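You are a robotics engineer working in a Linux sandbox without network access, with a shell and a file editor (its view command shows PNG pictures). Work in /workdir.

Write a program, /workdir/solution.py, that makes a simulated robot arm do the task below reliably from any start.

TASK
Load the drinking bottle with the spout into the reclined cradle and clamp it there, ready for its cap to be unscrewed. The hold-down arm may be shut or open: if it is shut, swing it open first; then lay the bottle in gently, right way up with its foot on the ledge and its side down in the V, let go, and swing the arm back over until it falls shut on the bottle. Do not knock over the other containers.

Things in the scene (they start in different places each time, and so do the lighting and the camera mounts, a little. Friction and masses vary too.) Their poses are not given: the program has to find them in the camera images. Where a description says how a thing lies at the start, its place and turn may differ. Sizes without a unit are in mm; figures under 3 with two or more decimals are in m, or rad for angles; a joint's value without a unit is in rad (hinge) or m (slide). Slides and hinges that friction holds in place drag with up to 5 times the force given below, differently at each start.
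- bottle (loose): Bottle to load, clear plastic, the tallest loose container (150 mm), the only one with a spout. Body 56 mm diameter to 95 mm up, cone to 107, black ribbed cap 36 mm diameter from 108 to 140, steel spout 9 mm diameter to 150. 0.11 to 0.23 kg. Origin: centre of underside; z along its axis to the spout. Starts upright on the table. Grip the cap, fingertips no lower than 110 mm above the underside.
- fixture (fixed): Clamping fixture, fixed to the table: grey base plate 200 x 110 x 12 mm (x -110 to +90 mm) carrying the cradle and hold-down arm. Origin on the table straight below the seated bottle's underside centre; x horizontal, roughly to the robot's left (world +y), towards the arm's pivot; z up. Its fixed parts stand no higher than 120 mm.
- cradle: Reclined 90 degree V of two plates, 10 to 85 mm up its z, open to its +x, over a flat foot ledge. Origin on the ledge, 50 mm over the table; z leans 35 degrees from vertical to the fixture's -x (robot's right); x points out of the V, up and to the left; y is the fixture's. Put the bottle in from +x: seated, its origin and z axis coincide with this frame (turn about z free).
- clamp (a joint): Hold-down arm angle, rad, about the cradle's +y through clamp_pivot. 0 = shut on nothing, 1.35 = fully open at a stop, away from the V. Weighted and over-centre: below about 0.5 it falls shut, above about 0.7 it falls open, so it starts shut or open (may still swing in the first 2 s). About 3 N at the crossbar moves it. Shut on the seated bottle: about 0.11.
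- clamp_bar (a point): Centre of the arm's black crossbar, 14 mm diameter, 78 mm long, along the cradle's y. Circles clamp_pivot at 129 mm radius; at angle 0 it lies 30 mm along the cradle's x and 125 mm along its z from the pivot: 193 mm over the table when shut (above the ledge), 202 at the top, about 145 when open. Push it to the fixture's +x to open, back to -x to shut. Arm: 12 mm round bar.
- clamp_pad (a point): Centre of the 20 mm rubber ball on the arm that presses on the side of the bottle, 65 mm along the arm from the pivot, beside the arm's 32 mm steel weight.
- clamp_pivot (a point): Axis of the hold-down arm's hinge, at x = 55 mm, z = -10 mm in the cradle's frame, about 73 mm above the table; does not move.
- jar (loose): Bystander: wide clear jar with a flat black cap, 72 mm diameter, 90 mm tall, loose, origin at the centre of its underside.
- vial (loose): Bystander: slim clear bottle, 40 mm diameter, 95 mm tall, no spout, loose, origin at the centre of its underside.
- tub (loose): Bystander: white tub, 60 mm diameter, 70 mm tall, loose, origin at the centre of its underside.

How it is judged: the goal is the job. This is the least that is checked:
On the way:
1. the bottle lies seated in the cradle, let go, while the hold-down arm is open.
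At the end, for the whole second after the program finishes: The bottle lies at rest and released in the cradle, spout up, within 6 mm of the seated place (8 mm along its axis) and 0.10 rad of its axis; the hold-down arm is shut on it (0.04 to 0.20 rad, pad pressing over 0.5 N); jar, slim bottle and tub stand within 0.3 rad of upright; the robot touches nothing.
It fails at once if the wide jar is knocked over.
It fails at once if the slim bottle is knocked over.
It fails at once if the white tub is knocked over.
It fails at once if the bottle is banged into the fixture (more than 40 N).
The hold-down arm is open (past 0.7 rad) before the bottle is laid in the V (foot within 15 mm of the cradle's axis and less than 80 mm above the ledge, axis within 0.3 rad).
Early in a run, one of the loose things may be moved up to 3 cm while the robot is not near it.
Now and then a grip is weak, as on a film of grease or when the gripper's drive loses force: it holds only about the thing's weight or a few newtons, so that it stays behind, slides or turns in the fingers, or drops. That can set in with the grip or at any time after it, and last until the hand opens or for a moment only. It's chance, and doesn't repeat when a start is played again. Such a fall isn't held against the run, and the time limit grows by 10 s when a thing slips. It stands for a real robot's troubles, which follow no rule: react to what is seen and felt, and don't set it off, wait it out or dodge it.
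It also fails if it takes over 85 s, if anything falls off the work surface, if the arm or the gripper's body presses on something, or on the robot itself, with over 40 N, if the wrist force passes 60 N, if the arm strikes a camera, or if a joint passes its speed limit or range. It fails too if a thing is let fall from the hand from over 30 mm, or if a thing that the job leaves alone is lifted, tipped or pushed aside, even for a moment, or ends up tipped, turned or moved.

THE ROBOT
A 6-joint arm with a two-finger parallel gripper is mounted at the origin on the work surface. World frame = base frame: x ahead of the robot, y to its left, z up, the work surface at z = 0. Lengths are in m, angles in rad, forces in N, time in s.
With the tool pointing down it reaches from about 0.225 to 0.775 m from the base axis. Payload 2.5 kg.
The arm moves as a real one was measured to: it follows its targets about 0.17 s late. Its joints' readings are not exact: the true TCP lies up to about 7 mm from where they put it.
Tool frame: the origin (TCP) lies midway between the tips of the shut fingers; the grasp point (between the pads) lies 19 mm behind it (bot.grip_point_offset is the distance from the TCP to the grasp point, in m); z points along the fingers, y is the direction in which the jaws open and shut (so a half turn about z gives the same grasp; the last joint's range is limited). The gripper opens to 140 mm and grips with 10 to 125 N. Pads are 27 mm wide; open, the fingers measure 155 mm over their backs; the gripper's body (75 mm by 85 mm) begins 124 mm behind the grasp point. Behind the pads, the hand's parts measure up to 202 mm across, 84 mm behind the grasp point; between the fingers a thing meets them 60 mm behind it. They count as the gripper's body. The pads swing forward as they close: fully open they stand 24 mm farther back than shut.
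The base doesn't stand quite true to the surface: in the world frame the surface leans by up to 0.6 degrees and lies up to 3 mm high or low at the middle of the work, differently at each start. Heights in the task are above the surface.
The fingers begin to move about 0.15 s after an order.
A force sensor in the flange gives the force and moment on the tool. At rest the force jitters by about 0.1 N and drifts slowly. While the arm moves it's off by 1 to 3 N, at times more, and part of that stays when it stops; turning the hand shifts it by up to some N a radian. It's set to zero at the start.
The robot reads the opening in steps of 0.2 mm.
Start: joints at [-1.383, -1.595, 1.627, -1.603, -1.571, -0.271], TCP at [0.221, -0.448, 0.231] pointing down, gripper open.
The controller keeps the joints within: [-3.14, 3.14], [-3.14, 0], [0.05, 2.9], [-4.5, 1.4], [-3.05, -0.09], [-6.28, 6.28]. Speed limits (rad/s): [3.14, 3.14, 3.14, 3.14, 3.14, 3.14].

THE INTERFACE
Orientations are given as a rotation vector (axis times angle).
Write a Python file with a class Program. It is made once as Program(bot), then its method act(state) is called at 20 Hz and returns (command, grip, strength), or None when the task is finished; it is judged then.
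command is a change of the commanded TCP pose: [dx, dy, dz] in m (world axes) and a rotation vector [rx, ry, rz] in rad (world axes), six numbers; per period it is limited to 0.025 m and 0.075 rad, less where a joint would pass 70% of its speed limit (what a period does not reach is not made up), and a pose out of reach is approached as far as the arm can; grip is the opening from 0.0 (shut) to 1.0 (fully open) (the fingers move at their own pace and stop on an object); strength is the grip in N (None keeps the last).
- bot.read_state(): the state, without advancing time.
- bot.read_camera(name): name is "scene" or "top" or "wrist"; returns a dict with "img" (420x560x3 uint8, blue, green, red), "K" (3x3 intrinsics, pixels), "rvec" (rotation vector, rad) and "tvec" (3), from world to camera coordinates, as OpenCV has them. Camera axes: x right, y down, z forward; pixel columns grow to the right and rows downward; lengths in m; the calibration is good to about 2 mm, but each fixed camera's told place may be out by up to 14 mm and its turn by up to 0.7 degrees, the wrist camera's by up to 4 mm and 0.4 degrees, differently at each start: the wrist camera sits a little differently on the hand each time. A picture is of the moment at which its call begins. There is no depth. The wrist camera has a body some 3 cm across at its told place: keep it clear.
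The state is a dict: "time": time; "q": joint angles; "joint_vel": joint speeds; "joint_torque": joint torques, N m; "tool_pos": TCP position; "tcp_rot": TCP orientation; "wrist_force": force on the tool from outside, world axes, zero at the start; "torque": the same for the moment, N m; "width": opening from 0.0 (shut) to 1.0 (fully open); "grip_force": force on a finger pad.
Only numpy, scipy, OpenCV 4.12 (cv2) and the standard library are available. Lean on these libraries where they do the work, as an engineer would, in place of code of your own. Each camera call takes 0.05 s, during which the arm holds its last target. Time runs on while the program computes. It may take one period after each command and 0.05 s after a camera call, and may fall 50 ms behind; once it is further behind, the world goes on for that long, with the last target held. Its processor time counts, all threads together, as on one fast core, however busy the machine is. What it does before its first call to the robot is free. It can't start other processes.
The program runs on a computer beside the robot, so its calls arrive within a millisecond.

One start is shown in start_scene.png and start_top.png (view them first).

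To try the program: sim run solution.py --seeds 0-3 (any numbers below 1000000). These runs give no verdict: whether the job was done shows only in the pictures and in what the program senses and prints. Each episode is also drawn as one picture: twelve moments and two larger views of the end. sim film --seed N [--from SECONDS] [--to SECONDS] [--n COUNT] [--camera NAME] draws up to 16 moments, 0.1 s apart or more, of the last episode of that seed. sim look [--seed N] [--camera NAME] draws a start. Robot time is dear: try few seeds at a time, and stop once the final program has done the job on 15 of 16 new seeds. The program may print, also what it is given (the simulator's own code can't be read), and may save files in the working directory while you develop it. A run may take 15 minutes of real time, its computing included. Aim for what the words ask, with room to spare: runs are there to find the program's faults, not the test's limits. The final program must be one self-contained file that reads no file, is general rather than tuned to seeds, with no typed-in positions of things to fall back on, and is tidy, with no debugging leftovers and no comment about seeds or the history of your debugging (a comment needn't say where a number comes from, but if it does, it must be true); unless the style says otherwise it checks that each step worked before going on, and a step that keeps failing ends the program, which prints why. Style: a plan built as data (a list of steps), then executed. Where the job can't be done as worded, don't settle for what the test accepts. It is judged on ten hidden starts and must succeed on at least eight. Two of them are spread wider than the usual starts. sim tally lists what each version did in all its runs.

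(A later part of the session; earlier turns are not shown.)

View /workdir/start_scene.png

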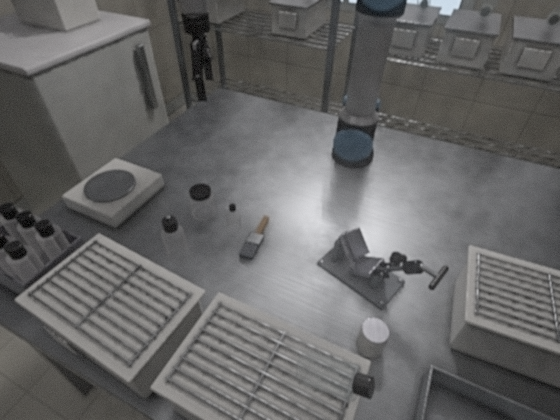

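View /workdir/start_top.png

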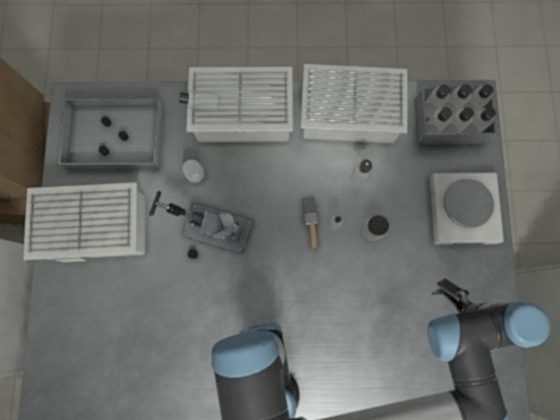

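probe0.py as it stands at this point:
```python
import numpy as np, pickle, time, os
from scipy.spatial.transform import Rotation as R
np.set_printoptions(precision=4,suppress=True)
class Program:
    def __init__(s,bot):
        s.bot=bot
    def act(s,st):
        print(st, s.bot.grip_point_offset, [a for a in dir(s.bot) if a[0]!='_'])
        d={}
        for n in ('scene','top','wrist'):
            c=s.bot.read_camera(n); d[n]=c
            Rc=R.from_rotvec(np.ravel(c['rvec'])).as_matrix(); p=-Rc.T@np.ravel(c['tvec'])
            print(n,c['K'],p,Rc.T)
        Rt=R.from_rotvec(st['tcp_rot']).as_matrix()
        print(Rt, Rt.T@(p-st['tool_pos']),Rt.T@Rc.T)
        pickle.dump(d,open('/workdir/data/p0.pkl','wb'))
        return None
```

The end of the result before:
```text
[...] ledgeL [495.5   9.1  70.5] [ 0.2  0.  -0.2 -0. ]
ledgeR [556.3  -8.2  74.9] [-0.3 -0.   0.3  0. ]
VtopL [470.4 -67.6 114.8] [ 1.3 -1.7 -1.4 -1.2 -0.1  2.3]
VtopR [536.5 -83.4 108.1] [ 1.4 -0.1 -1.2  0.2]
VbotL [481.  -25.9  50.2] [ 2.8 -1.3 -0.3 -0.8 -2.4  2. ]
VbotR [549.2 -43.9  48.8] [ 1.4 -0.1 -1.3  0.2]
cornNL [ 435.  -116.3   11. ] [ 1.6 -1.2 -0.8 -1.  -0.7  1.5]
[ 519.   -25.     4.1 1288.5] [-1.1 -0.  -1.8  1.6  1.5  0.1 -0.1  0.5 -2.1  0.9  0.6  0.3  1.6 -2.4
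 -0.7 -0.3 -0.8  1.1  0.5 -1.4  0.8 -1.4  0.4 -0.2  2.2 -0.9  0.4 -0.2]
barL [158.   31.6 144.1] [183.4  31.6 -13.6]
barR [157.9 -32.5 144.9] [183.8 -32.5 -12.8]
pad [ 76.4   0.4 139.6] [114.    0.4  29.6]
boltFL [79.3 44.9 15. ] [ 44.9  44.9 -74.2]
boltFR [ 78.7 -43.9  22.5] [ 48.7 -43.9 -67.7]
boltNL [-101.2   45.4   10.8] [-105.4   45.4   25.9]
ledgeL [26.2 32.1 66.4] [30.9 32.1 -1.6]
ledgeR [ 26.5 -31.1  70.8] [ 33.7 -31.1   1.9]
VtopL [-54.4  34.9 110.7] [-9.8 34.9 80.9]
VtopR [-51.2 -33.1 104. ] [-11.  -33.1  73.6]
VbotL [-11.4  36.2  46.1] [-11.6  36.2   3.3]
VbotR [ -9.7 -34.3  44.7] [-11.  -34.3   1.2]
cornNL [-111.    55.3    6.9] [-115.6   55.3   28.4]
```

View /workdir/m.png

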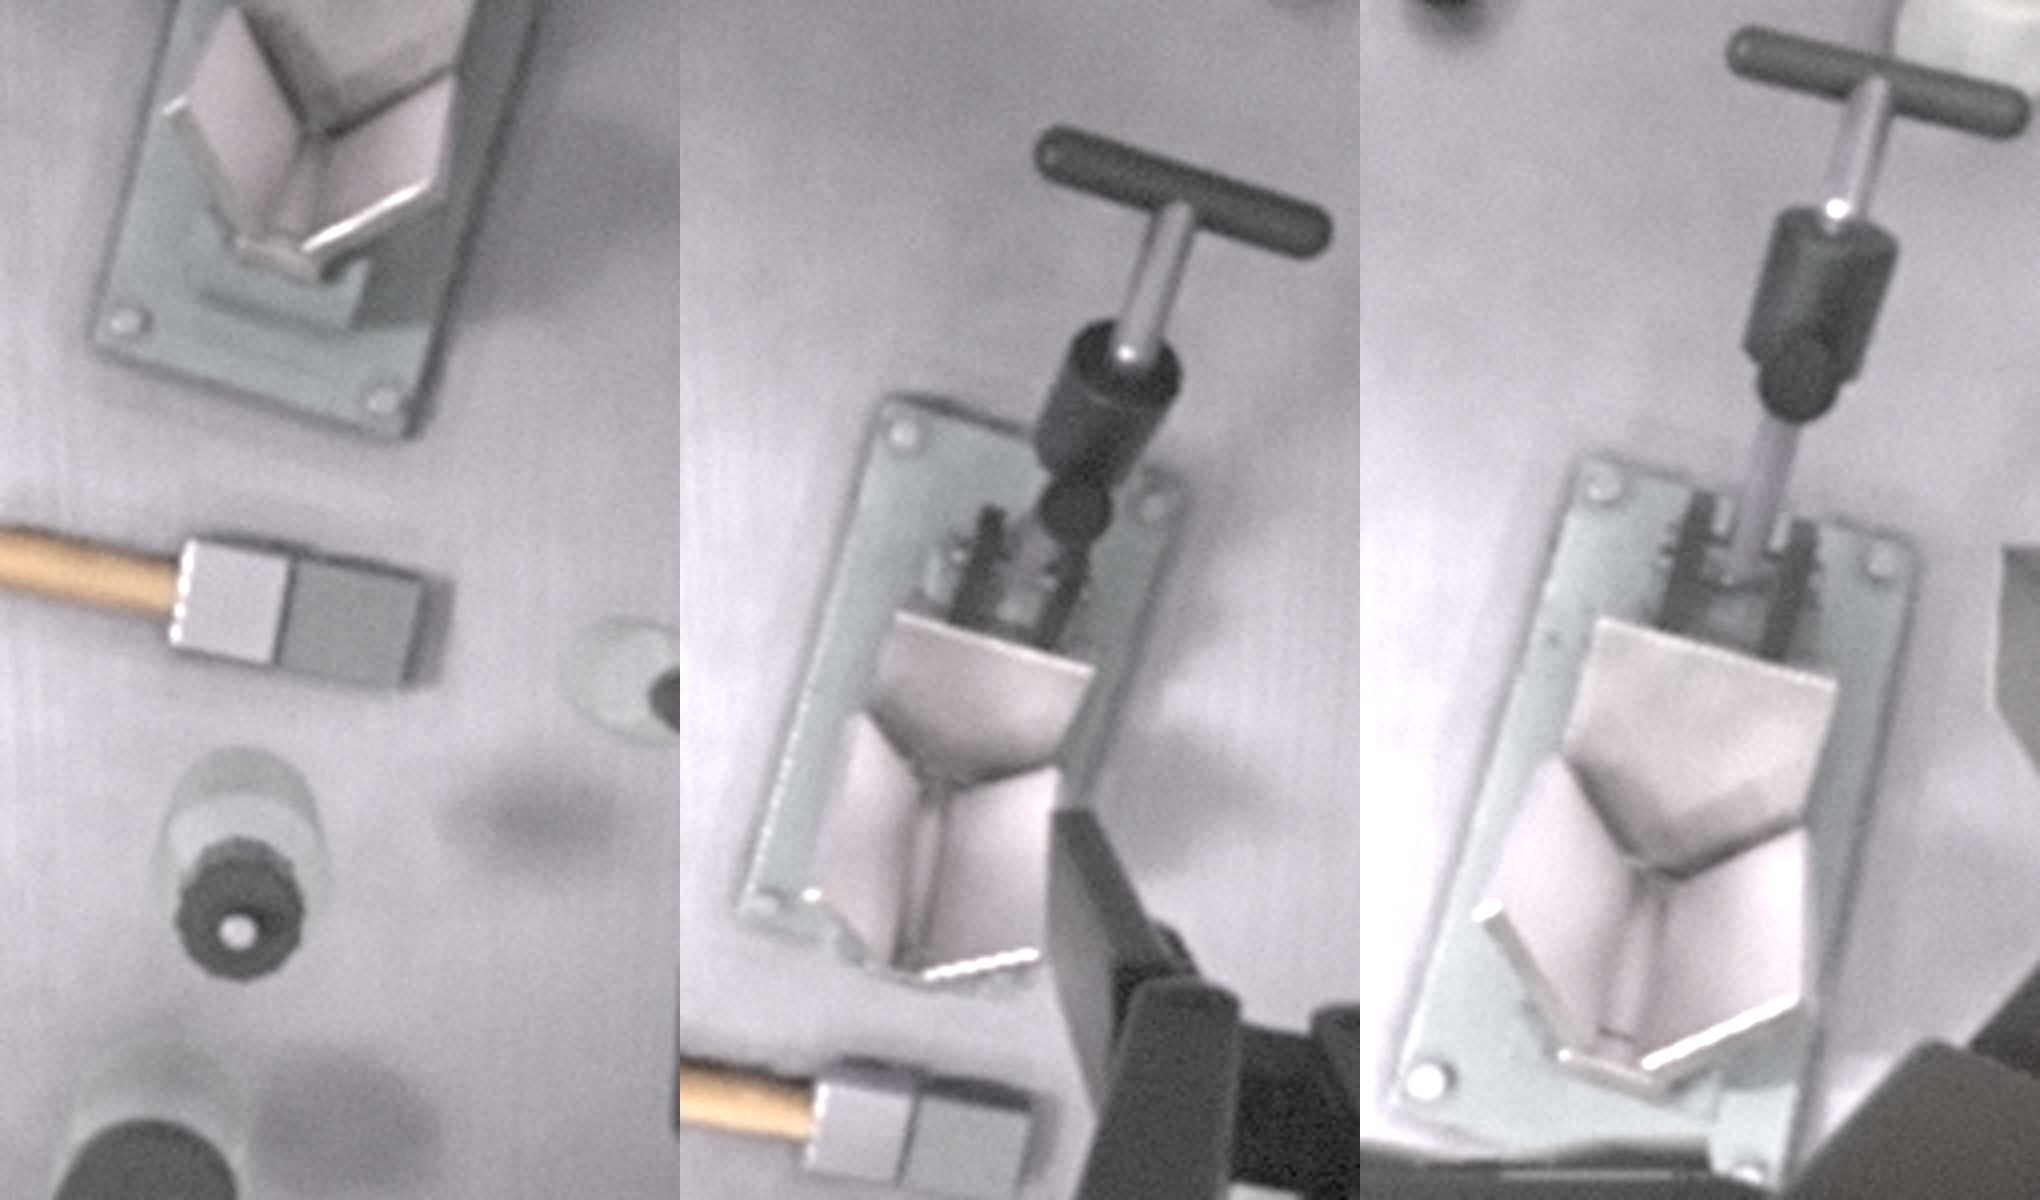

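```bash
cd /workdir; cat >> meas.py <<'E'
print('----')
def zz(i,u,v):
    k,a,b={0:(0,0,220),1:(1,30,235),3:(2,105,230)}[i]
    return np.array([(u-680*k+.5)/4-.5+b,(v+.5)/4-.5+a])
def loc(X): return R.from_euler('y',-1.35).apply(C.inv().apply(R.from_euler('z',-p[3]).apply(X-p[:3])-[0,0,.05])-[.055,0,-.01])*1e3
for o in ({1:zz(1,1127,355),3:zz(3,1836,210),2:px(2,604,1100)},{1:zz(1,1124,362),3:zz(3,1836,232),2:px(2,602,1100)},{1:zz(1,1088,445),3:zz(3,1803,350),2:px(2,575,1125)}):
    r=least_squares(lambda q:np.concatenate([proj(d[i],q)-uv for i,uv in o.items()]),[.5,.1,.05]);print(loc(r.x),r.fun)
print(loc(P['pad']))
for i,u,v in((0,261,413),(0,664,410),(0,267,477),(0,660,474),(1,1323,396),(1,1509,395),(2,463,1107)):
    c=d[i];Rt=R.from_rotvec(c['st']['tcp_rot']);Rc=R.from_rotvec(np.ravel(c['rvec']));o=Rt.inv().apply(-Rc.inv().apply(np.ravel(c['tvec']))-c['st']['tool_pos'])
    ray=Rt.inv().apply(Rc.inv().apply(np.linalg.solve(c['K'],np.r_[px(i,u,v),1])));z=[-.024,-.005,0][i]
    print(o*1e3,(o+ray*(z-o[2])/ray[2])*1e3)
c=pickle.load(open('data/p0.pkl','rb'))['top'];Rc=R.from_rotvec(np.ravel(c['rvec']));o=-Rc.inv().apply(np.ravel(c['tvec']))
for u,v,z in((422,100,.14),(160,106,.13),(377,217,.14),(225,145,0),(330,137,0),(130,235,.1),(420,195,.04),(182,247,.02),(480,100,0),(520,300,0),(22,300,0)):
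    ray=Rc.inv().apply(np.linalg.solve(c['K'],[u,v,1]));print(u,v,(o+ray*(z-o[2])/ray[2])*1e3)
E
python3 meas.py | sed -n '/----/,$p'
```

```text
----
[ -1.2   0.8 100.6] [ 0.8 -1.1  2.6  0.3 -3.3  0.5]
[ 2.4 -0.4 94.2] [ 0.9 -0.8  2.1  0.2 -2.9  0.4]
[-0.6  0.8 63.4] [-1.3 -0.7  0.3  0.3  0.8  0.4]
[-25.7   0.4  66.3]
[  81.3    6.1 -222.6] [ 14.3 -69.1 -24. ]
[  81.3    6.1 -222.6] [ 15.4  69.3 -24. ]
[  81.3    6.1 -222.6] [ -9.5 -69.1 -24. ]
[  81.3    6.1 -222.6] [ -8.3  69.6 -24. ]
[  81.3    6.1 -222.6] [ 14.5 -34.6  -5. ]
[  81.3    6.1 -222.6] [14.9 34.9 -5. ]
[  81.3    6.1 -222.6] [14.2 -0.3  0. ]
422 100 [ 801.9 -493.6  140. ]
160 106 [869.3 284.3 130. ]
377 217 [ 465.4 -310.2  140. ]
225 145 [775.2 113.4   0. ]
330 137 [ 766.9 -227.5    0. ]
130 235 [493.6 397.3 100. ]
420 195 [ 536.9 -473.1   40. ]
182 247 [455.2 266.9  20. ]
480 100 [ 843.1 -734.3    0. ]
520 300 [ 193.  -732.1    0. ]
22 300 [347.2 762.5   0. ]
```

```bash
cd /workdir; cat > tips.py <<'E'
import cv2,numpy as np,pickle,itertools
from scipy.spatial.transform import Rotation as R
d=pickle.load(open('data/p1_4.pkl','rb'))
c1=pickle.load(open('data/p0.pkl','rb'))['wrist'];c1['st']=d[2]['st']
rows=[]
for c in (d[2],d[6],c1):
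    im=cv2.convertScaleAbs(cv2.resize(c['img'],None,fx=6,fy=6,interpolation=cv2.INTER_CUBIC),alpha=1.7)
    for s in(-1,1):
        P=np.array(list(itertools.product((-.0135,.0135),(s*.07,s*.0775),(-.024,-.08))))
        X=R.from_rotvec(np.ravel(c['rvec'])).apply(R.from_rotvec(c['st']['tcp_rot']).apply(P)+c['st']['tool_pos'])+np.ravel(c['tvec']);x=X@c['K'].T;x=(x[:,:2]/x[:,2:]+.5)*6
        cv2.polylines(im,[cv2.convexHull(x.astype(np.int32))],True,(0,0,255))
    rows.append(np.vstack([im[230*6:335*6,70*6:170*6],im[230*6:335*6,370*6:470*6]]))
cv2.imwrite('m.png',np.hstack(rows))
E
python3 tips.py
```

View /workdir/m.png

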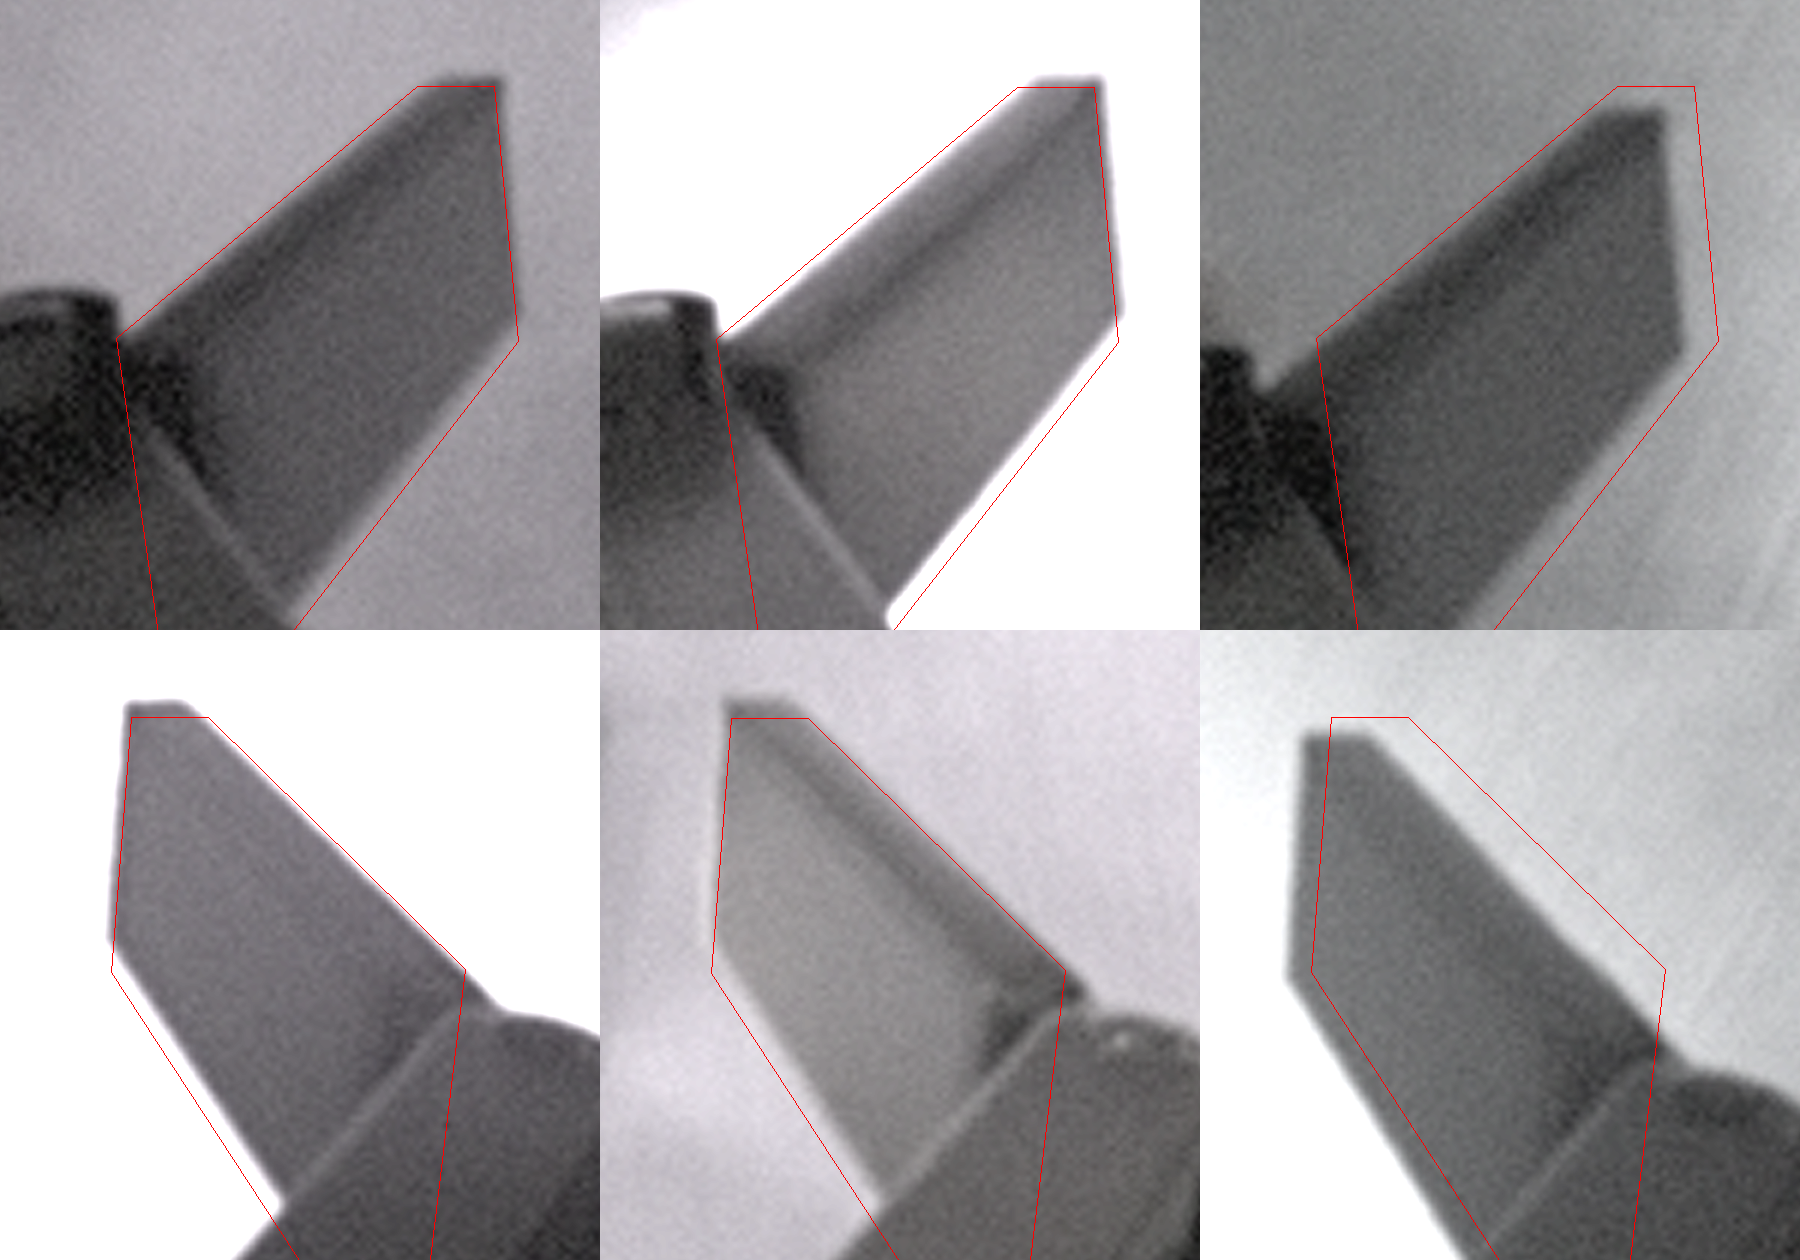

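```bash
cd /workdir; cat > part1.py <<'E'
"""Load the spouted bottle into the reclined cradle and shut the hold-down arm on it.

Things are found by matching the outlines of simple solid models to the edges in the wrist
camera's pictures. The job is the list PLAN; Program runs it step by step.
"""
from collections import Counter, namedtuple
from itertools import product

import cv2
import numpy as np
from scipy.ndimage import map_coordinates, maximum_filter
from scipy.optimize import least_squares
from scipy.spatial.transform import Rotation

cv2.setNumThreads(1)

X, Y, Z = np.eye(3)

# ---------------------------------------------------------------- geometry (m, rad)

RECLINE = np.radians(35)
LEDGE_HEIGHT = 0.050
PIVOT = np.array([0.055, 0.0, -0.010])      # in the cradle's frame
BAR = np.array([0.030, 0.0, 0.125])         # in the hold-down arm's frame
BAR_RADIUS = 0.007
CLAMP_OPEN = 1.35
CAP_HEIGHT = 0.124                          # cap's centre above the bottle's underside
CAP_RADIUS = 0.018
BODY_RADIUS = 0.028
FULL_OPENING = 0.140
PAD_HALF_WIDTH = 0.0135
REACH = (0.27, 0.77)


def unit(v):
    return v / np.linalg.norm(v)


def turn(rotvec):
    return cv2.Rodrigues(np.asarray(rotvec, float))[0]


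def angle_between(a, b):
    return np.arccos(np.clip(unit(a) @ unit(b), -1, 1))


class Frame(namedtuple("Frame", "origin axes")):
    """A rigid frame; calling it maps its own coordinates to those of its parent."""

    def __call__(self, points):
        return np.asarray(points) @ self.axes.T + self.origin

    def local(self, points):
        return (np.asarray(points) - self.origin) @ self.axes

    def child(self, origin, rotvec):
        return Frame(self(origin), self.axes @ turn(rotvec))


def tool_axes(yaw, tilt):
    """Hand pointing down, its camera side towards yaw, fingertips swung that way by tilt."""
    return turn(yaw * Z) @ turn(-tilt * Y) @ turn(np.pi * X)


def tool_frame(state):
    return Frame(np.array(state["tool_pos"]), turn(state["tcp_rot"]))


# ---------------------------------------------------------------- models
# A model is a function from parameters to a list of convex parts in the world.

Part = namedtuple("Part", "points shade weight opaque")
DARK, EITHER, LIGHT = 1, 0, -1              # a part against what lies around it


def box(xs, ys, zs):
    return np.array(list(product(xs, ys, zs)))


def lathe(*rings):
    """Solid of revolution about z through (radius, z) rings."""
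    around = np.linspace(0, 2 * np.pi, 20, endpoint=False)
    return np.array([(r * np.cos(a), r * np.sin(a), z) for r, z in rings for a in around])


def ball(radius):
    return lathe(*[(radius * np.cos(a), radius * np.sin(a)) for a in np.linspace(-1.35, 1.35, 7)])


def v_plate(side):
    return np.array([(x, side * y, z) for x, y in ((-0.006, 0.0345), (-0.0355, 0.004))
                     for z in (0.010, 0.085)])


def placed(parts, frame):
    return [part._replace(points=frame(part.points)) for part in parts]


BASE_PARTS = [Part(box((-0.11, 0.09), (-0.055, 0.055), (0.012,)), LIGHT, 0.6, False)]
CRADLE_PARTS = [Part(box((-0.032, 0.032), (-0.032, 0.032), (0.0,)), LIGHT, 1.0, True),
                Part(v_plate(1), LIGHT, 0.5, True),
                Part(v_plate(-1), LIGHT, 0.5, True)]
ARM_PARTS = [Part(np.vstack([ball(BAR_RADIUS) + BAR + y * Y for y in (-0.032, 0.032)]), DARK, 1.5, True),
             Part(lathe((0.016, 0.060), (0.016, 0.096)), DARK, 0.7, True),
             Part(ball(0.010) + (-0.025, 0, 0.065), DARK, 0.7, True)]
BOTTLE_PARTS = [Part(lathe((CAP_RADIUS, 0.108), (CAP_RADIUS, 0.140)), DARK, 1.0, True),
                Part(lathe((BODY_RADIUS, 0), (BODY_RADIUS, 0.095), (0.015, 0.107)), EITHER, 0.3, False)]
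PAD_PARTS = [Part(box((-0.0128, 0.0128), (side * 0.070, side * 0.076), (-0.024, -0.080)), DARK, 1.0, True)
             for side in (-1, 1)]


class Fixture(namedtuple("Fixture", "x y z yaw roll pitch clamp")):
    """The fixture's pose and the angle of its hold-down arm."""

    @property
    def base(self):
        return Frame(np.array(self[:3]), turn(self.yaw * Z) @ turn([self.roll, self.pitch, 0]))

    @property
    def cradle(self):
        return self.base.child(LEDGE_HEIGHT * Z, -RECLINE * Y)

    def arm(self, angle):
        return self.cradle.child(PIVOT, angle * Y)

    def parts(self):
        return (placed(BASE_PARTS, self.base) + placed(CRADLE_PARTS, self.cradle)
                + placed(ARM_PARTS, self.arm(self.clamp)))


class Bottle(namedtuple("Bottle", "x y z ax ay az")):
    """The centre of the bottle's cap and the direction from its foot to its spout."""

    @property
    def cap(self):
        return np.array(self[:3])

    @property
    def axis(self):
        return unit(np.array(self[3:]))

    @property
    def foot(self):
        return self.cap - CAP_HEIGHT * self.axis

    def parts(self):
        axis = self.axis
        axes = turn(np.arctan2(axis[1], axis[0]) * Z) @ turn(np.arccos(axis[2]) * Y)
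        return placed(BOTTLE_PARTS, Frame(self.foot, axes))


class Pads(namedtuple("Pads", "x y z")):
    """How far from their true place the open pads seem to be, in the tool frame."""

    def parts(self):
        return placed(PAD_PARTS, Frame(np.array(self), np.eye(3)))


# ---------------------------------------------------------------- vision

# Half of the open hand's silhouette, as (x, y) in the plane of the open fingertips.
HAND_SILHOUETTE = np.array([(-0.003, 0.200), (0.000, 0.108), (0.018, 0.079), (0.018, 0.066),
                            (-0.016, 0.066), (-0.049, 0.090), (-0.088, 0.056), (-0.088, 0.0)])
Outline = namedtuple("Outline", "start end along pixel normal shade weight")


class View:
    """A picture's relative brightness gradient, with the camera that took it."""

    def __init__(self, image, matrix, camera):
        self.matrix, self.camera = matrix, camera
        self.grey = cv2.GaussianBlur(image.astype(np.float32).mean(axis=2), (0, 0), 0.9)
        self.level = cv2.blur(self.grey, (21, 21)) + 10
        self.valid = np.zeros(self.grey.shape, np.uint8)
        self.valid[3:-3, 3:-3] = 1
        self.gradient = np.dstack(np.gradient(self.grey)[::-1]) / self.level[..., None]

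    def project(self, points):
        rays = self.camera.local(points) @ self.matrix.T
        return rays[..., :2] / np.maximum(rays[..., 2:], 0.02)

    def hide_open_hand(self, tool):
        edge = np.vstack([HAND_SILHOUETTE, HAND_SILHOUETTE[::-1] * (1, -1), [(-0.2, -0.3), (-0.2, 0.3)]])
        pixels = self.project(tool(np.c_[edge, np.full(len(edge), -0.024)]))
        cv2.fillPoly(self.valid, [pixels.astype(np.int32)], 0)
        self.gradient *= self.valid[..., None]

    def sees(self, pixels):
        return sample(self.valid, pixels, order=0) > 0

    def contrast(self, pixels, normal, shade):
        """Strength of the expected kind of edge at the pixels."""
        slope = sum(sample(self.gradient[..., i], pixels) * normal[..., i] for i in (0, 1))
        return np.where(shade == EITHER, np.abs(slope), slope * shade)


def sample(image, pixels, order=1):
    return map_coordinates(image, [pixels[..., 1], pixels[..., 0]], order=order)


def saturate(contrast):
    return contrast / (np.abs(contrast) + 0.03)


def outline(view, parts, spacing=4.0):
    """Evenly spaced samples of the parts' silhouettes, less those that other parts cover."""
    pieces, fences, first = [], [], 0
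    for part in parts:
        pixels = view.project(part.points)
        start = cv2.convexHull(pixels.astype(np.float32), returnPoints=False).ravel()
        end = np.roll(start, -1)
        side = pixels[end] - pixels[start]
        length = np.linalg.norm(side, axis=1) + 1e-9
        normal = side[:, ::-1] * (1, -1) / length[:, None]
        arc = np.r_[0, np.cumsum(length)]
        count = int(np.clip(arc[-1] / spacing, 8, 300))
        at = (np.arange(count) + 0.5) * arc[-1] / count
        i = np.searchsorted(arc, at) - 1
        along = ((at - arc[i]) / length[i])[:, None]
        pieces.append(Outline(first + start[i], first + end[i], along, pixels[start[i]] + along * side[i],
                              normal[i], np.full(count, part.shade), np.full(count, part.weight)))
        fences.append((normal, np.sum(normal * pixels[start], axis=1)))
        first += len(pixels)
    ranges = [np.linalg.norm(part.points.mean(axis=0) - view.camera.origin) for part in parts]
    for i, j in product(range(len(parts)), repeat=2):
        in_front = ranges[j] < ranges[i] or not parts[i].opaque
        if i != j and parts[j].opaque and (in_front or parts[j].shade == DARK):
            normal, offset = fences[j]
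            free = (pieces[i].pixel @ normal.T - offset).max(axis=1) > 2
            pieces[i] = Outline(*(field[free] for field in pieces[i]))
    return Outline(*map(np.concatenate, zip(*pieces)))


def outline_points(line, parts):
    points = np.vstack([part.points for part in parts])
    return points[line.start] * (1 - line.along) + points[line.end] * line.along


def match(views, parts):
    """How well the parts' outlines lie on edges: about 0 for no match, towards 1 for a good one."""
    found = seen = whole = 1e-9
    for view in views:
        line = outline(view, parts)
        found += line.weight @ saturate(view.contrast(line.pixel, line.normal, line.shade))
        seen += line.weight @ view.sees(line.pixel)
        whole += line.weight.sum() / len(views)
    return found / max(seen, 0.6 * whole)


def refine(views, guess, spread, reaches=(8, 5, 3, 2)):
    """Pull a model onto the nearest edges; spread is how far each parameter is likely off."""
    make, mean, spread = type(guess), np.array(guess), np.array(spread)
    shift = np.zeros(len(mean))
    for reach in reaches:
        parts = make(*(mean + shift * spread)).parts()
        steps = np.arange(-reach, reach + 0.1, 0.25)
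        edges = []
        for view in views:
            line = outline(view, parts)
            across = line.pixel + steps[:, None, None] * line.normal
            contrast = view.contrast(across, line.normal, line.shade)
            best = np.argmax(contrast * (1 - 0.3 * (steps[:, None] / reach) ** 2), axis=0)
            trust = line.weight * saturate(np.maximum(contrast.max(axis=0), 0)) ** 2
            trust *= view.sees(across[0]) & view.sees(across[-1])
            edges.append((view, line, line.pixel + steps[best, None] * line.normal, np.sqrt(trust)))

        def misfit(shift):
            parts = make(*(mean + shift * spread)).parts()
            gaps = [trust * np.sum((view.project(outline_points(line, parts)) - edge) * line.normal, axis=1)
                    for view, line, edge, trust in edges]
            gaps = np.concatenate(gaps)
            return np.r_[gaps / (1 + gaps ** 2) ** 0.3, shift]

        shift = least_squares(misfit, shift, method="lm", xtol=1e-3, ftol=1e-3, max_nfev=60).x
    return make(*(mean + shift * spread))


def sweep(views, model, centre, half_size, step=0.005, keep=1):
    """Slide a model over a patch of the table; returns the best few (score, model) within reach."""
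    xs, ys = (c + np.arange(-h, h + step, step) for c, h in zip(centre, half_size))
    parts = model._replace(x=centre[0], y=centre[1]).parts()
    found, seen = np.zeros((2, len(ys), len(xs)), np.float32)
    for view in views:
        line = outline(view, parts, spacing=9.0)
        corners = outline_points(line, parts) - (*half_size, 0)
        grid = view.matrix @ view.camera.axes.T[:, :2] * step
        for corner, normal, shade, weight in zip(view.camera.local(corners) @ view.matrix.T, line.normal,
                                                 line.shade, line.weight / line.weight.sum()):
            patch = cv2.warpPerspective(view.coarse, np.c_[grid, corner], (len(xs), len(ys)),
                                        flags=cv2.WARP_INVERSE_MAP | cv2.INTER_NEAREST)
            slope = patch[..., 0] * float(normal[0]) + patch[..., 1] * float(normal[1])
            found += float(weight) * (slope * float(shade) if shade else np.abs(slope))
            seen += float(weight) * patch[..., 2]
    radius = np.hypot(*np.meshgrid(xs, ys))
    score = found / (seen + 0.5) * ((radius > REACH[0]) & (radius < REACH[1]))
    rows, cols = np.nonzero(score == maximum_filter(score, 7))
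    order = np.argsort(-score[rows, cols])[:keep]
    return [(score[r, c], model._replace(x=xs[c], y=ys[r])) for r, c in zip(rows[order], cols[order])]


def best_fit(views, candidates, spread, count):
    """Refine the most promising (score, model) candidates; returns the best (match, model)."""
    chosen = sorted(candidates, reverse=True)[:count]
    fits = [refine(views, model, spread, (6, 4, 3)) for _, model in chosen]
    return max((match(views, fit.parts()), fit) for fit in fits)


TABLE_CENTRE, TABLE_HALF_SIZE = (0.50, -0.05), (0.25, 0.42)
FIXTURE_SPREAD = Fixture(0.02, 0.02, 0.003, 0.1, 0.003, 0.003, 0.001)
UPRIGHT_SPREAD = Bottle(0.02, 0.02, 0.002, 0.002, 0.002, 0.002)


def find_fixture(views):
    yaws = np.pi / 2 + np.radians(np.arange(-54, 55, 6))
    candidates = [hit for yaw, clamp in product(yaws, (0.0, CLAMP_OPEN))
                  for hit in sweep(views, Fixture(0, 0, 0, yaw, 0, 0, clamp), (0.52, 0.05), (0.22, 0.30), 0.006)]
    return best_fit(views, candidates, FIXTURE_SPREAD, 3)


def find_upright_bottle(views, centre, half_size, floor):
    candidates = sweep(views, Bottle(0, 0, floor + CAP_HEIGHT, *Z), centre, half_size, 0.003, keep=4)
    return best_fit(views, candidates, UPRIGHT_SPREAD, 4)
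E
python3 - <<'E'
s=open('/workdir/part1.py').read()
s=s.replace('''    def sees(self''','''    @cached_property
    def coarse(self):
        """Widened, saturated gradient and the valid mask, as three channels."""
        wide = 1.5 * cv2.GaussianBlur(self.gradient, (0, 0), 1.6)
        wide /= np.linalg.norm(wide, axis=2, keepdims=True) + 0.03
        return np.dstack([wide, self.valid])

    def sees(self''').replace("from itertools","from functools import cached_property\nfrom itertools")
open('/workdir/part1.py','w').write(s)
E
cat > off.py <<'E'
import pickle,time
from part1 import *
np.set_printoptions(precision=4,suppress=True)
def told(c):
    Rc=turn(np.ravel(c['rvec'])).T; return Frame(-Rc@np.ravel(c['tvec']),Rc)
def inhand(c):
    t=tool_frame(c['st']);f=told(c);return View(c['img'],c['K'],Frame(t.local(f.origin),t.axes.T@f.axes))
def mk(c,off):
    t=tool_frame(c['st']);f=told(c);v=View(c['img'],c['K'],Frame(f.origin-t.axes@off,f.axes));v.hide_open_hand(t);v.img=c['img'];return v
def draw(v,ms,k=1.7):
    im=v.img.copy();im[v.valid==0,0]=120
    im=cv2.resize(im,None,fx=k,fy=k,interpolation=cv2.INTER_CUBIC)
    for m in ms:
        for p in outline(v,m.parts()).pixel: cv2.circle(im,tuple(int(a) for a in (p+.5)*k),1,(0,0,255),-1)
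    return im
if __name__=='__main__':
    d=pickle.load(open('data/p1_4.pkl','rb'))
    for i in(2,3,6): off=np.array(refine([inhand(d[i])],Pads(0,0,0),[.003]*3,(12,6,3,2)));print(off)
    V=[mk(d[i],off) for i in(3,4,6)]
    t=time.process_time();s,f=find_fixture(V[::2]);print(s,np.array(f),time.process_time()-t)
    for v in V: g=refine([v],f,FIXTURE_SPREAD);print(np.array(g),match([v],g.parts()))
    t=time.process_time();s,b=find_upright_bottle(V[:1],TABLE_CENTRE,TABLE_HALF_SIZE,0);print(s,np.array(b),time.process_time()-t)
    cv2.imwrite('m.png',np.hstack([draw(V[0],[f,b],3)[:,400:1300],draw(V[2],[g],3)[:,400:1300]]))
E
python3 off.py
```

View /workdir/m.png

```text
[0.0016 0.0001 0.0017]
[0.0015 0.0003 0.0019]
[0.0016 0.0004 0.0014]
0.5077014653328424 [ 0.5173 -0.0266  0.0028  1.2875  0.0012  0.0014  1.3501] 0.6237807599999999
[ 0.5161 -0.0286  0.0003  1.2827  0.0024  0.0005  1.3501] 0.28235172772298267
[ 0.519  -0.0269  0.0015  1.287   0.0016  0.003   1.3503] 0.5562870532047459
[ 0.5179 -0.0259  0.0019  1.291   0.0017  0.0023  1.3502] 0.5544857247278532
0.7169453858019728 [ 0.483  -0.2852  0.1236  0.      0.      1.    ] 0.04499978400000004
```

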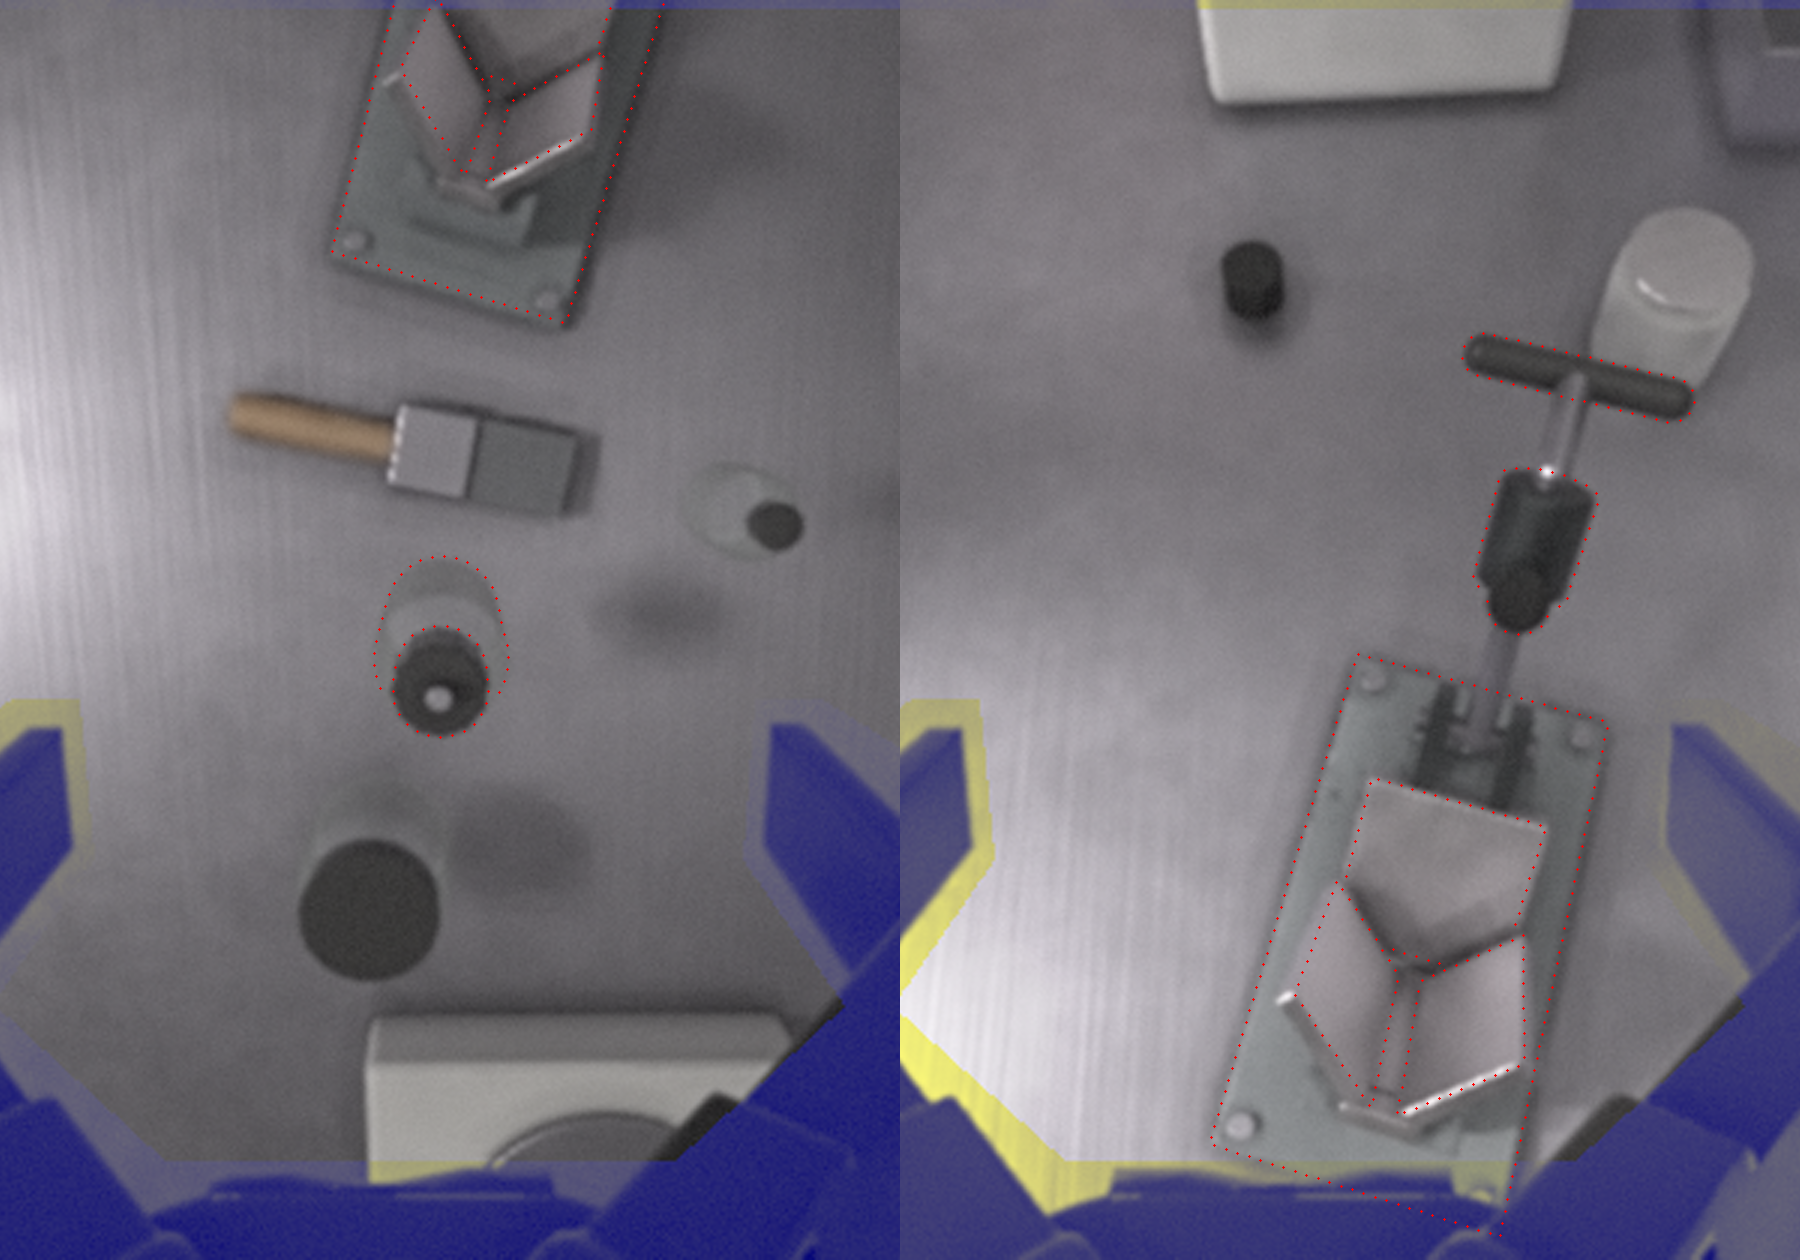

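```bash
cd /workdir; python3 - <<'E'
s=open('part1.py').read()
s=s.replace('''    return np.array([(x, side * y, z) for x, y in ((-0.006, 0.0345), (-0.0355, 0.004))
                     for z in (0.010, 0.085)])''','''    section = ((-0.007, 0.0326), (-0.0356, 0.004), (-0.040, 0.0083), (-0.0113, 0.0369))
    return np.array([(x, side * y, z) for x, y in section for z in (0.010, 0.085)])''')
s=s.replace("(-0.049, 0.090), (-0.088, 0.056)","(-0.047, 0.085), (-0.088, 0.046)")
open('part1.py','w').write(s)
E
cat > part2.py <<'E'


# ---------------------------------------------------------------- the robot

PERIOD = 0.05
TRAVEL_HEIGHT = 0.26        # fingertips clear of the hold-down arm at its highest
GRIP_FORCE = 80.0

Pose = namedtuple("Pose", "position yaw tilt")


class StepFailed(Exception):
    pass


def require(condition, complaint):
    if not condition:
        raise StepFailed(complaint)


class Robot:
    """Motions, as generators of per-period commands, and the wrist camera."""

    def __init__(self, bot):
        self.bot = bot
        self.state = bot.read_state()
        self.target = self.tool
        self.pose = Pose(self.target.origin, np.arctan2(self.target.axes[1, 0], self.target.axes[0, 0]), 0.0)
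        self.opening = FULL_OPENING
        self.camera_error = np.zeros(3)

    @property
    def tool(self):
        return tool_frame(self.state)

    @property
    def force(self):
        return np.array(self.state["wrist_force"])

    @property
    def width(self):
        return self.state["width"] * FULL_OPENING

    def command(self, pose):
        target = Frame(pose.position, tool_axes(pose.yaw, pose.tilt))
        spin = Rotation.from_matrix(target.axes @ self.target.axes.T).as_rotvec()
        change = np.r_[target.origin - self.target.origin, spin]
        self.pose, self.target = pose, target
        return change, self.opening / FULL_OPENING, GRIP_FORCE

    def wait(self, seconds):
        for _ in range(round(seconds / PERIOD)):
            yield self.command(self.pose)

    def move(self, *poses, speed=0.30, ramp=0.35, until=lambda: False):
        """Glide through the poses and come to rest; returns True if `until` cut the motion short."""
        knots = np.array([np.r_[p.position, p.yaw, p.tilt] for p in (self.pose, *poses)])
        legs = np.diff(knots, axis=0)
        seconds = np.maximum(np.linalg.norm(legs[:, :3], axis=1) / speed, np.linalg.norm(legs[:, 3:], axis=1) / 1.1)
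        times = np.r_[0, np.cumsum(seconds + 1e-6)]
        window = max(round(ramp / PERIOD), 1)
        ticks = PERIOD * np.arange(2 - window, np.ceil(times[-1] / PERIOD) + window)
        path = [np.convolve(np.interp(ticks, times, column), np.ones(window) / window, "valid") for column in knots.T]
        stopped = False
        for point in np.transpose(path):
            stopped = until()
            if stopped:
                break
            yield self.command(Pose(point[:3], *point[3:]))
        yield from self.wait(0.4)
        return stopped

    def set_opening(self, opening):
        """Order an opening and wait until the fingers have stopped."""
        self.opening = opening
        yield from self.wait(0.25)
        for _ in range(20):
            before = self.width
            yield from self.wait(0.15)
            if abs(self.width - before) < 0.0005:
                break

    def touch(self, direction, distance, threshold=4.0):
        """Creep along a direction until something pushes back; returns whether it did."""
        idle = self.force
        goal = self.pose._replace(position=self.pose.position + distance * direction)
        return (yield from self.move(goal, speed=0.005, ramp=0, until=lambda: (idle - self.force) @ direction > threshold))

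    def picture(self):
        """The wrist camera's image, its matrix and its told frame on the tool."""
        self.state = self.bot.read_state()
        shot = self.bot.read_camera("wrist")
        axes = turn(np.ravel(shot["rvec"])).T
        mount = Frame(self.tool.local(-axes @ np.ravel(shot["tvec"])), self.tool.axes.T @ axes)
        return shot["img"], np.array(shot["K"]), mount

    def calibrate_camera(self):
        """Correct the camera's told place by where it sees the open pads."""
        views = [View(*self.picture())]
        pads = refine(views, Pads(0, 0, 0), Pads(0.003, 0.003, 0.003), (12, 8, 4, 2))
        require(match(views, pads.parts()) > 0.3, "the finger pads are not seen")
        self.camera_error = np.array(pads)

    def look(self):
        """A view of the world past the open fingers."""
        image, matrix, mount = self.picture()
        view = View(image, matrix, Frame(self.tool(mount.origin - self.camera_error), self.tool.axes @ mount.axes))
        view.hide_open_hand(self.tool)
        return view


# ---------------------------------------------------------------- the steps

TIP_DEPTH = 0.009           # fingertips past the cap's centre


class Job:
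    def __init__(self, robot):
        self.robot = robot
        self.fixture = self.bottle = None

    def views_from(self, *poses):
        views = []
        self.robot.opening = FULL_OPENING
        for pose in poses:
            yield from self.robot.move(pose)
            if self.robot.width < FULL_OPENING - 0.002:
                yield from self.robot.set_opening(FULL_OPENING)
            views.append(self.robot.look())
        return views

    def cradle_pose(self, x, z):
        return Pose(self.fixture.cradle((x, 0, z + CAP_HEIGHT - TIP_DEPTH)), self.fixture.yaw, RECLINE)

    def survey(self):
        self.robot.calibrate_camera()
        views = yield from self.views_from(Pose(np.array([0.48, -0.30, 0.36]), np.pi / 2, 0.2),
                                           Pose(np.array([0.50, -0.04, 0.36]), np.pi / 2, 0.2))
        score, self.fixture = find_fixture(views)
        print('fix', score, np.array(self.fixture), self.robot.camera_error)
        score, self.bottle = find_upright_bottle(views, TABLE_CENTRE, TABLE_HALF_SIZE, self.fixture.z)
        print('bot', score, np.array(self.bottle))

    def inspect_fixture(self):
        views = yield from self.views_from(self.cradle_pose(0.03, 0.10))
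        angles = np.arange(0, CLAMP_OPEN + 0.01, 0.05)
        trials = [self.fixture._replace(clamp=a) for a in angles]
        guess = max(trials, key=lambda f: match(views, f.parts()))
        fit = refine(views, guess, FIXTURE_SPREAD._replace(clamp=0.001 if guess.clamp > 1.3 else 0.05))
        print('insp', match(views, fit.parts()), np.array(fit))
        self.fixture = fit
        return views

    def swing(self, start, stop):
        """Push the crossbar along its arc with the edge of the shut fingers."""
        fixture, side = self.fixture, np.sign(stop - start)

        def behind_bar(angle, gap=0.0):
            bar = fixture.arm(angle)(BAR)
            spoke = fixture.base.axes.T @ (bar - fixture.cradle(PIVOT))
            tilt = -0.5 * np.arctan2(spoke[0], spoke[2])
            offset = (-side * (PAD_HALF_WIDTH + BAR_RADIUS + gap), 0, 0.014)
            return Pose(bar + tool_axes(fixture.yaw, tilt) @ offset, fixture.yaw, tilt)

        def above(pose):
            return pose._replace(position=np.r_[pose.position[:2], TRAVEL_HEIGHT])

        ready = behind_bar(start, 0.012)
        self.robot.opening = 0.0
        yield from self.robot.move(above(self.robot.pose), above(ready))
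        yield from self.robot.set_opening(0.0)
        yield from self.robot.move(ready, speed=0.15)
        yield from self.robot.move(*map(behind_bar, np.linspace(start, stop, 10)), speed=0.06)
        yield from self.robot.move(above(self.robot.pose), speed=0.15)

    def open_clamp(self):
        yield from self.inspect_fixture()
        if self.fixture.clamp < 1.2:
            yield from self.swing(0.0, 0.9)
            yield from self.inspect_fixture()

    def pick(self):
        yaw = self.fixture.yaw
        views = yield from self.views_from(Pose(self.bottle.cap + (0, -0.13, 0.11), yaw, 0))
        score, self.bottle = find_upright_bottle(views, self.bottle[:2], (0.05, 0.05), self.fixture.z)
        print('b1', score, np.array(self.bottle))
        views += yield from self.views_from(Pose(self.bottle.cap + (0, 0, 0.05), yaw, 0))
        print('b2', np.array(refine(views[1:], self.bottle, UPRIGHT_SPREAD._replace(z=0.005))))
        self.bottle = refine(views, self.bottle, UPRIGHT_SPREAD._replace(z=0.005))
        print('b12', match(views, self.bottle.parts()), np.array(self.bottle))
        self.robot.opening = 0.07
        yield from self.robot.move(Pose(self.bottle.cap - TIP_DEPTH * Z, yaw, 0), speed=0.1)
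        yield from self.robot.set_opening(0.0)
        self.robot.look()
        yield from self.robot.move(Pose(self.bottle.cap + 0.12 * Z, yaw, 0), speed=0.15)
        self.robot.look()

    def place(self):
        cradle = self.fixture.cradle
        yield from self.robot.move(Pose(np.r_[self.cradle_pose(0.03, 0.09).position[:2], 0.26], self.fixture.yaw, RECLINE), speed=0.2)
        self.robot.look()
        yield from self.robot.move(self.cradle_pose(0.022, 0.025), self.cradle_pose(0.006, 0.007), speed=0.08)
        self.robot.look()
        for i in (0, 2):
            hit = yield from self.robot.touch(-cradle.axes[:, i], 0.014)
            print('touch', hit, cradle.local(self.robot.tool.origin), self.robot.state['time'])
            yield from self.robot.move(self.robot.pose._replace(position=self.robot.pose.position + 0.0012 * cradle.axes[:, i]), ramp=0)
        self.robot.look()
        yield from self.robot.set_opening(0.07)
        yield from self.robot.move(self.cradle_pose(0, 0.05), speed=0.12)
        views = yield from self.inspect_fixture()
        cradle = self.fixture.cradle
        b = refine(views, Bottle(*cradle(CAP_HEIGHT * Z), *cradle.axes[:, 2]), [.005] * 3 + [.03] * 3)
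        print('seated', match(views, b.parts()), cradle.local(b.cap), cradle.local(b.foot))

    def shut(self):
        yield from self.swing(CLAMP_OPEN, 0.35)
        yield from self.inspect_fixture()


class Program:
    def __init__(self, bot):
        self.robot = Robot(bot)
        self.job = Job(self.robot)
        self.commands = self.execute()

    def execute(self):
        for step in (Job.survey, Job.open_clamp, Job.pick, Job.place, Job.shut):
            yield from step(self.job)

    def act(self, state):
        self.robot.state = state
        return next(self.commands, None)
E
cat > wrap.py <<'E'


import pickle as _p, time as _t, traceback as _tb
np.set_printoptions(precision=4,suppress=True,linewidth=200)
class _Bot:
    def __init__(s,b): s.b=b; s.shots=[]; s.grip_point_offset=b.grip_point_offset
    def read_state(s): s.last=s.b.read_state(); return s.last
    def read_camera(s,n):
        c=s.b.read_camera(n); s.shots.append(dict(c,name=n,st=s.last)); return c
_P=Program
class Program(_P):
    def __init__(s,bot):
        s._b=_Bot(bot); s._log=[]; super().__init__(s._b)
    def act(s,st):
        try: r=super().act(st)
        except Exception: print(_tb.format_exc()); r=None
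        s._log.append(st)
        if r is None or len(s._log)%100==0:
            if not hasattr(s,'_n'): s._n='/workdir/data/r%d.pkl'%(_t.time()*1e4%1e8); print('LOG',s._n)
            _p.dump((s._b.shots,s._log),open(s._n,'wb'))
        return r
E
cat part1.py part2.py wrap.py > dev.py; sim run dev.py --seeds 1-2
```

```text
seed 1: ran (46.46 s, 0.76 s of it while the program computed)
  peaks (forces smoothed over 0.04 s; joint_speed as a share of its limit): {'wrist_N': 45.59, 'joint_speed': 0.35}
  printed:
    fix 0.45398891567966154 [ 0.6358  0.0959 -0.0058  1.8891  0.0027  0.0031  0.0002] [-0.0008 -0.0027 -0.0016]
    bot 0.6458269741806352 [ 0.478  -0.335   0.1182  0.      0.      1.    ]
    LOG /workdir/data/r80410503.pkl
    insp 0.3920692928972246 [ 0.6342  0.0972 -0.0064  1.8976  0.0023  0.0043  0.0143]
    insp 0.2986871121869805 [ 0.6347  0.0963 -0.0018  1.8937  0.0025  0.0051  1.3494]
    b1 0.6908617623573515 [ 0.4694 -0.3517  0.1218  0.     -0.      1.    ]
    b2 [ 0.4708 -0.3542  0.1174  0.0002 -0.0001  1.    ]
    b12 0.7042771038643848 [ 0.4699 -0.3521  0.1238  0.     -0.      1.    ]
    touch True [-0.0013 -0.0001  0.122 ] 29.9083
    touch True [-0.0003 -0.0002  0.1136] 32.5083
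    insp 0.22925537896469442 [ 0.6347  0.0974 -0.0033  1.8978  0.004   0.0058  1.35  ]
    seated 0.6476958475041893 [-0.0019  0.0006  0.1191] [ 0.0032 -0.0047 -0.0046]
    insp 0.3634948152174312 [ 0.6344  0.0979 -0.0046  1.9098  0.0041  0.0067  0.1204]
seed 2: ran (36.26 s, 0.76 s of it while the program computed)
  peaks (forces smoothed over 0.04 s; joint_speed as a share of its limit): {'wrist_N': 18.09, 'joint_speed': 0.41}
  printed:
    fix 0.40131511091113536 [ 0.5798  0.0041 -0.0036  1.2886 -0.0016  0.0021  1.3501] [-0.0019  0.0007 -0.0003]
    bot 0.6005892389511245 [ 0.6557 -0.3042  0.1205  0.     -0.      1.    ]
    LOG /workdir/data/r80409114.pkl
    insp 0.3328332526760554 [ 0.5775  0.0056 -0.0019  1.2887 -0.0014  0.0027  1.3468]
    b1 0.6847175416326258 [ 0.6537 -0.3032  0.1221  0.      0.      1.    ]
    b2 [ 0.6537 -0.3032  0.1221  0.      0.      1.    ]
    b12 0.6691885789431149 [ 0.6537 -0.3032  0.1221  0.      0.      1.    ]
    touch True [-0.0018  0.0005  0.1217] 19.9583
    touch True [-0.0009  0.0002  0.1149] 22.3583
    insp 0.2865703048842918 [ 0.5787  0.0059 -0.0028  1.3009 -0.0002  0.0041  1.35  ]
    seated 0.6322710991178478 [-0.0047  0.0027  0.1167] [ 0.0023 -0.001  -0.0071]
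    insp 0.30207039919891243 [ 0.5776  0.0069 -0.0068  1.3087  0.0002  0.0055  0.1089]
seed 1 drawn, picture: /workdir/pics/film_7_1.png
seed 2 drawn, picture: /workdir/pics/film_7_2.png
2 run
```

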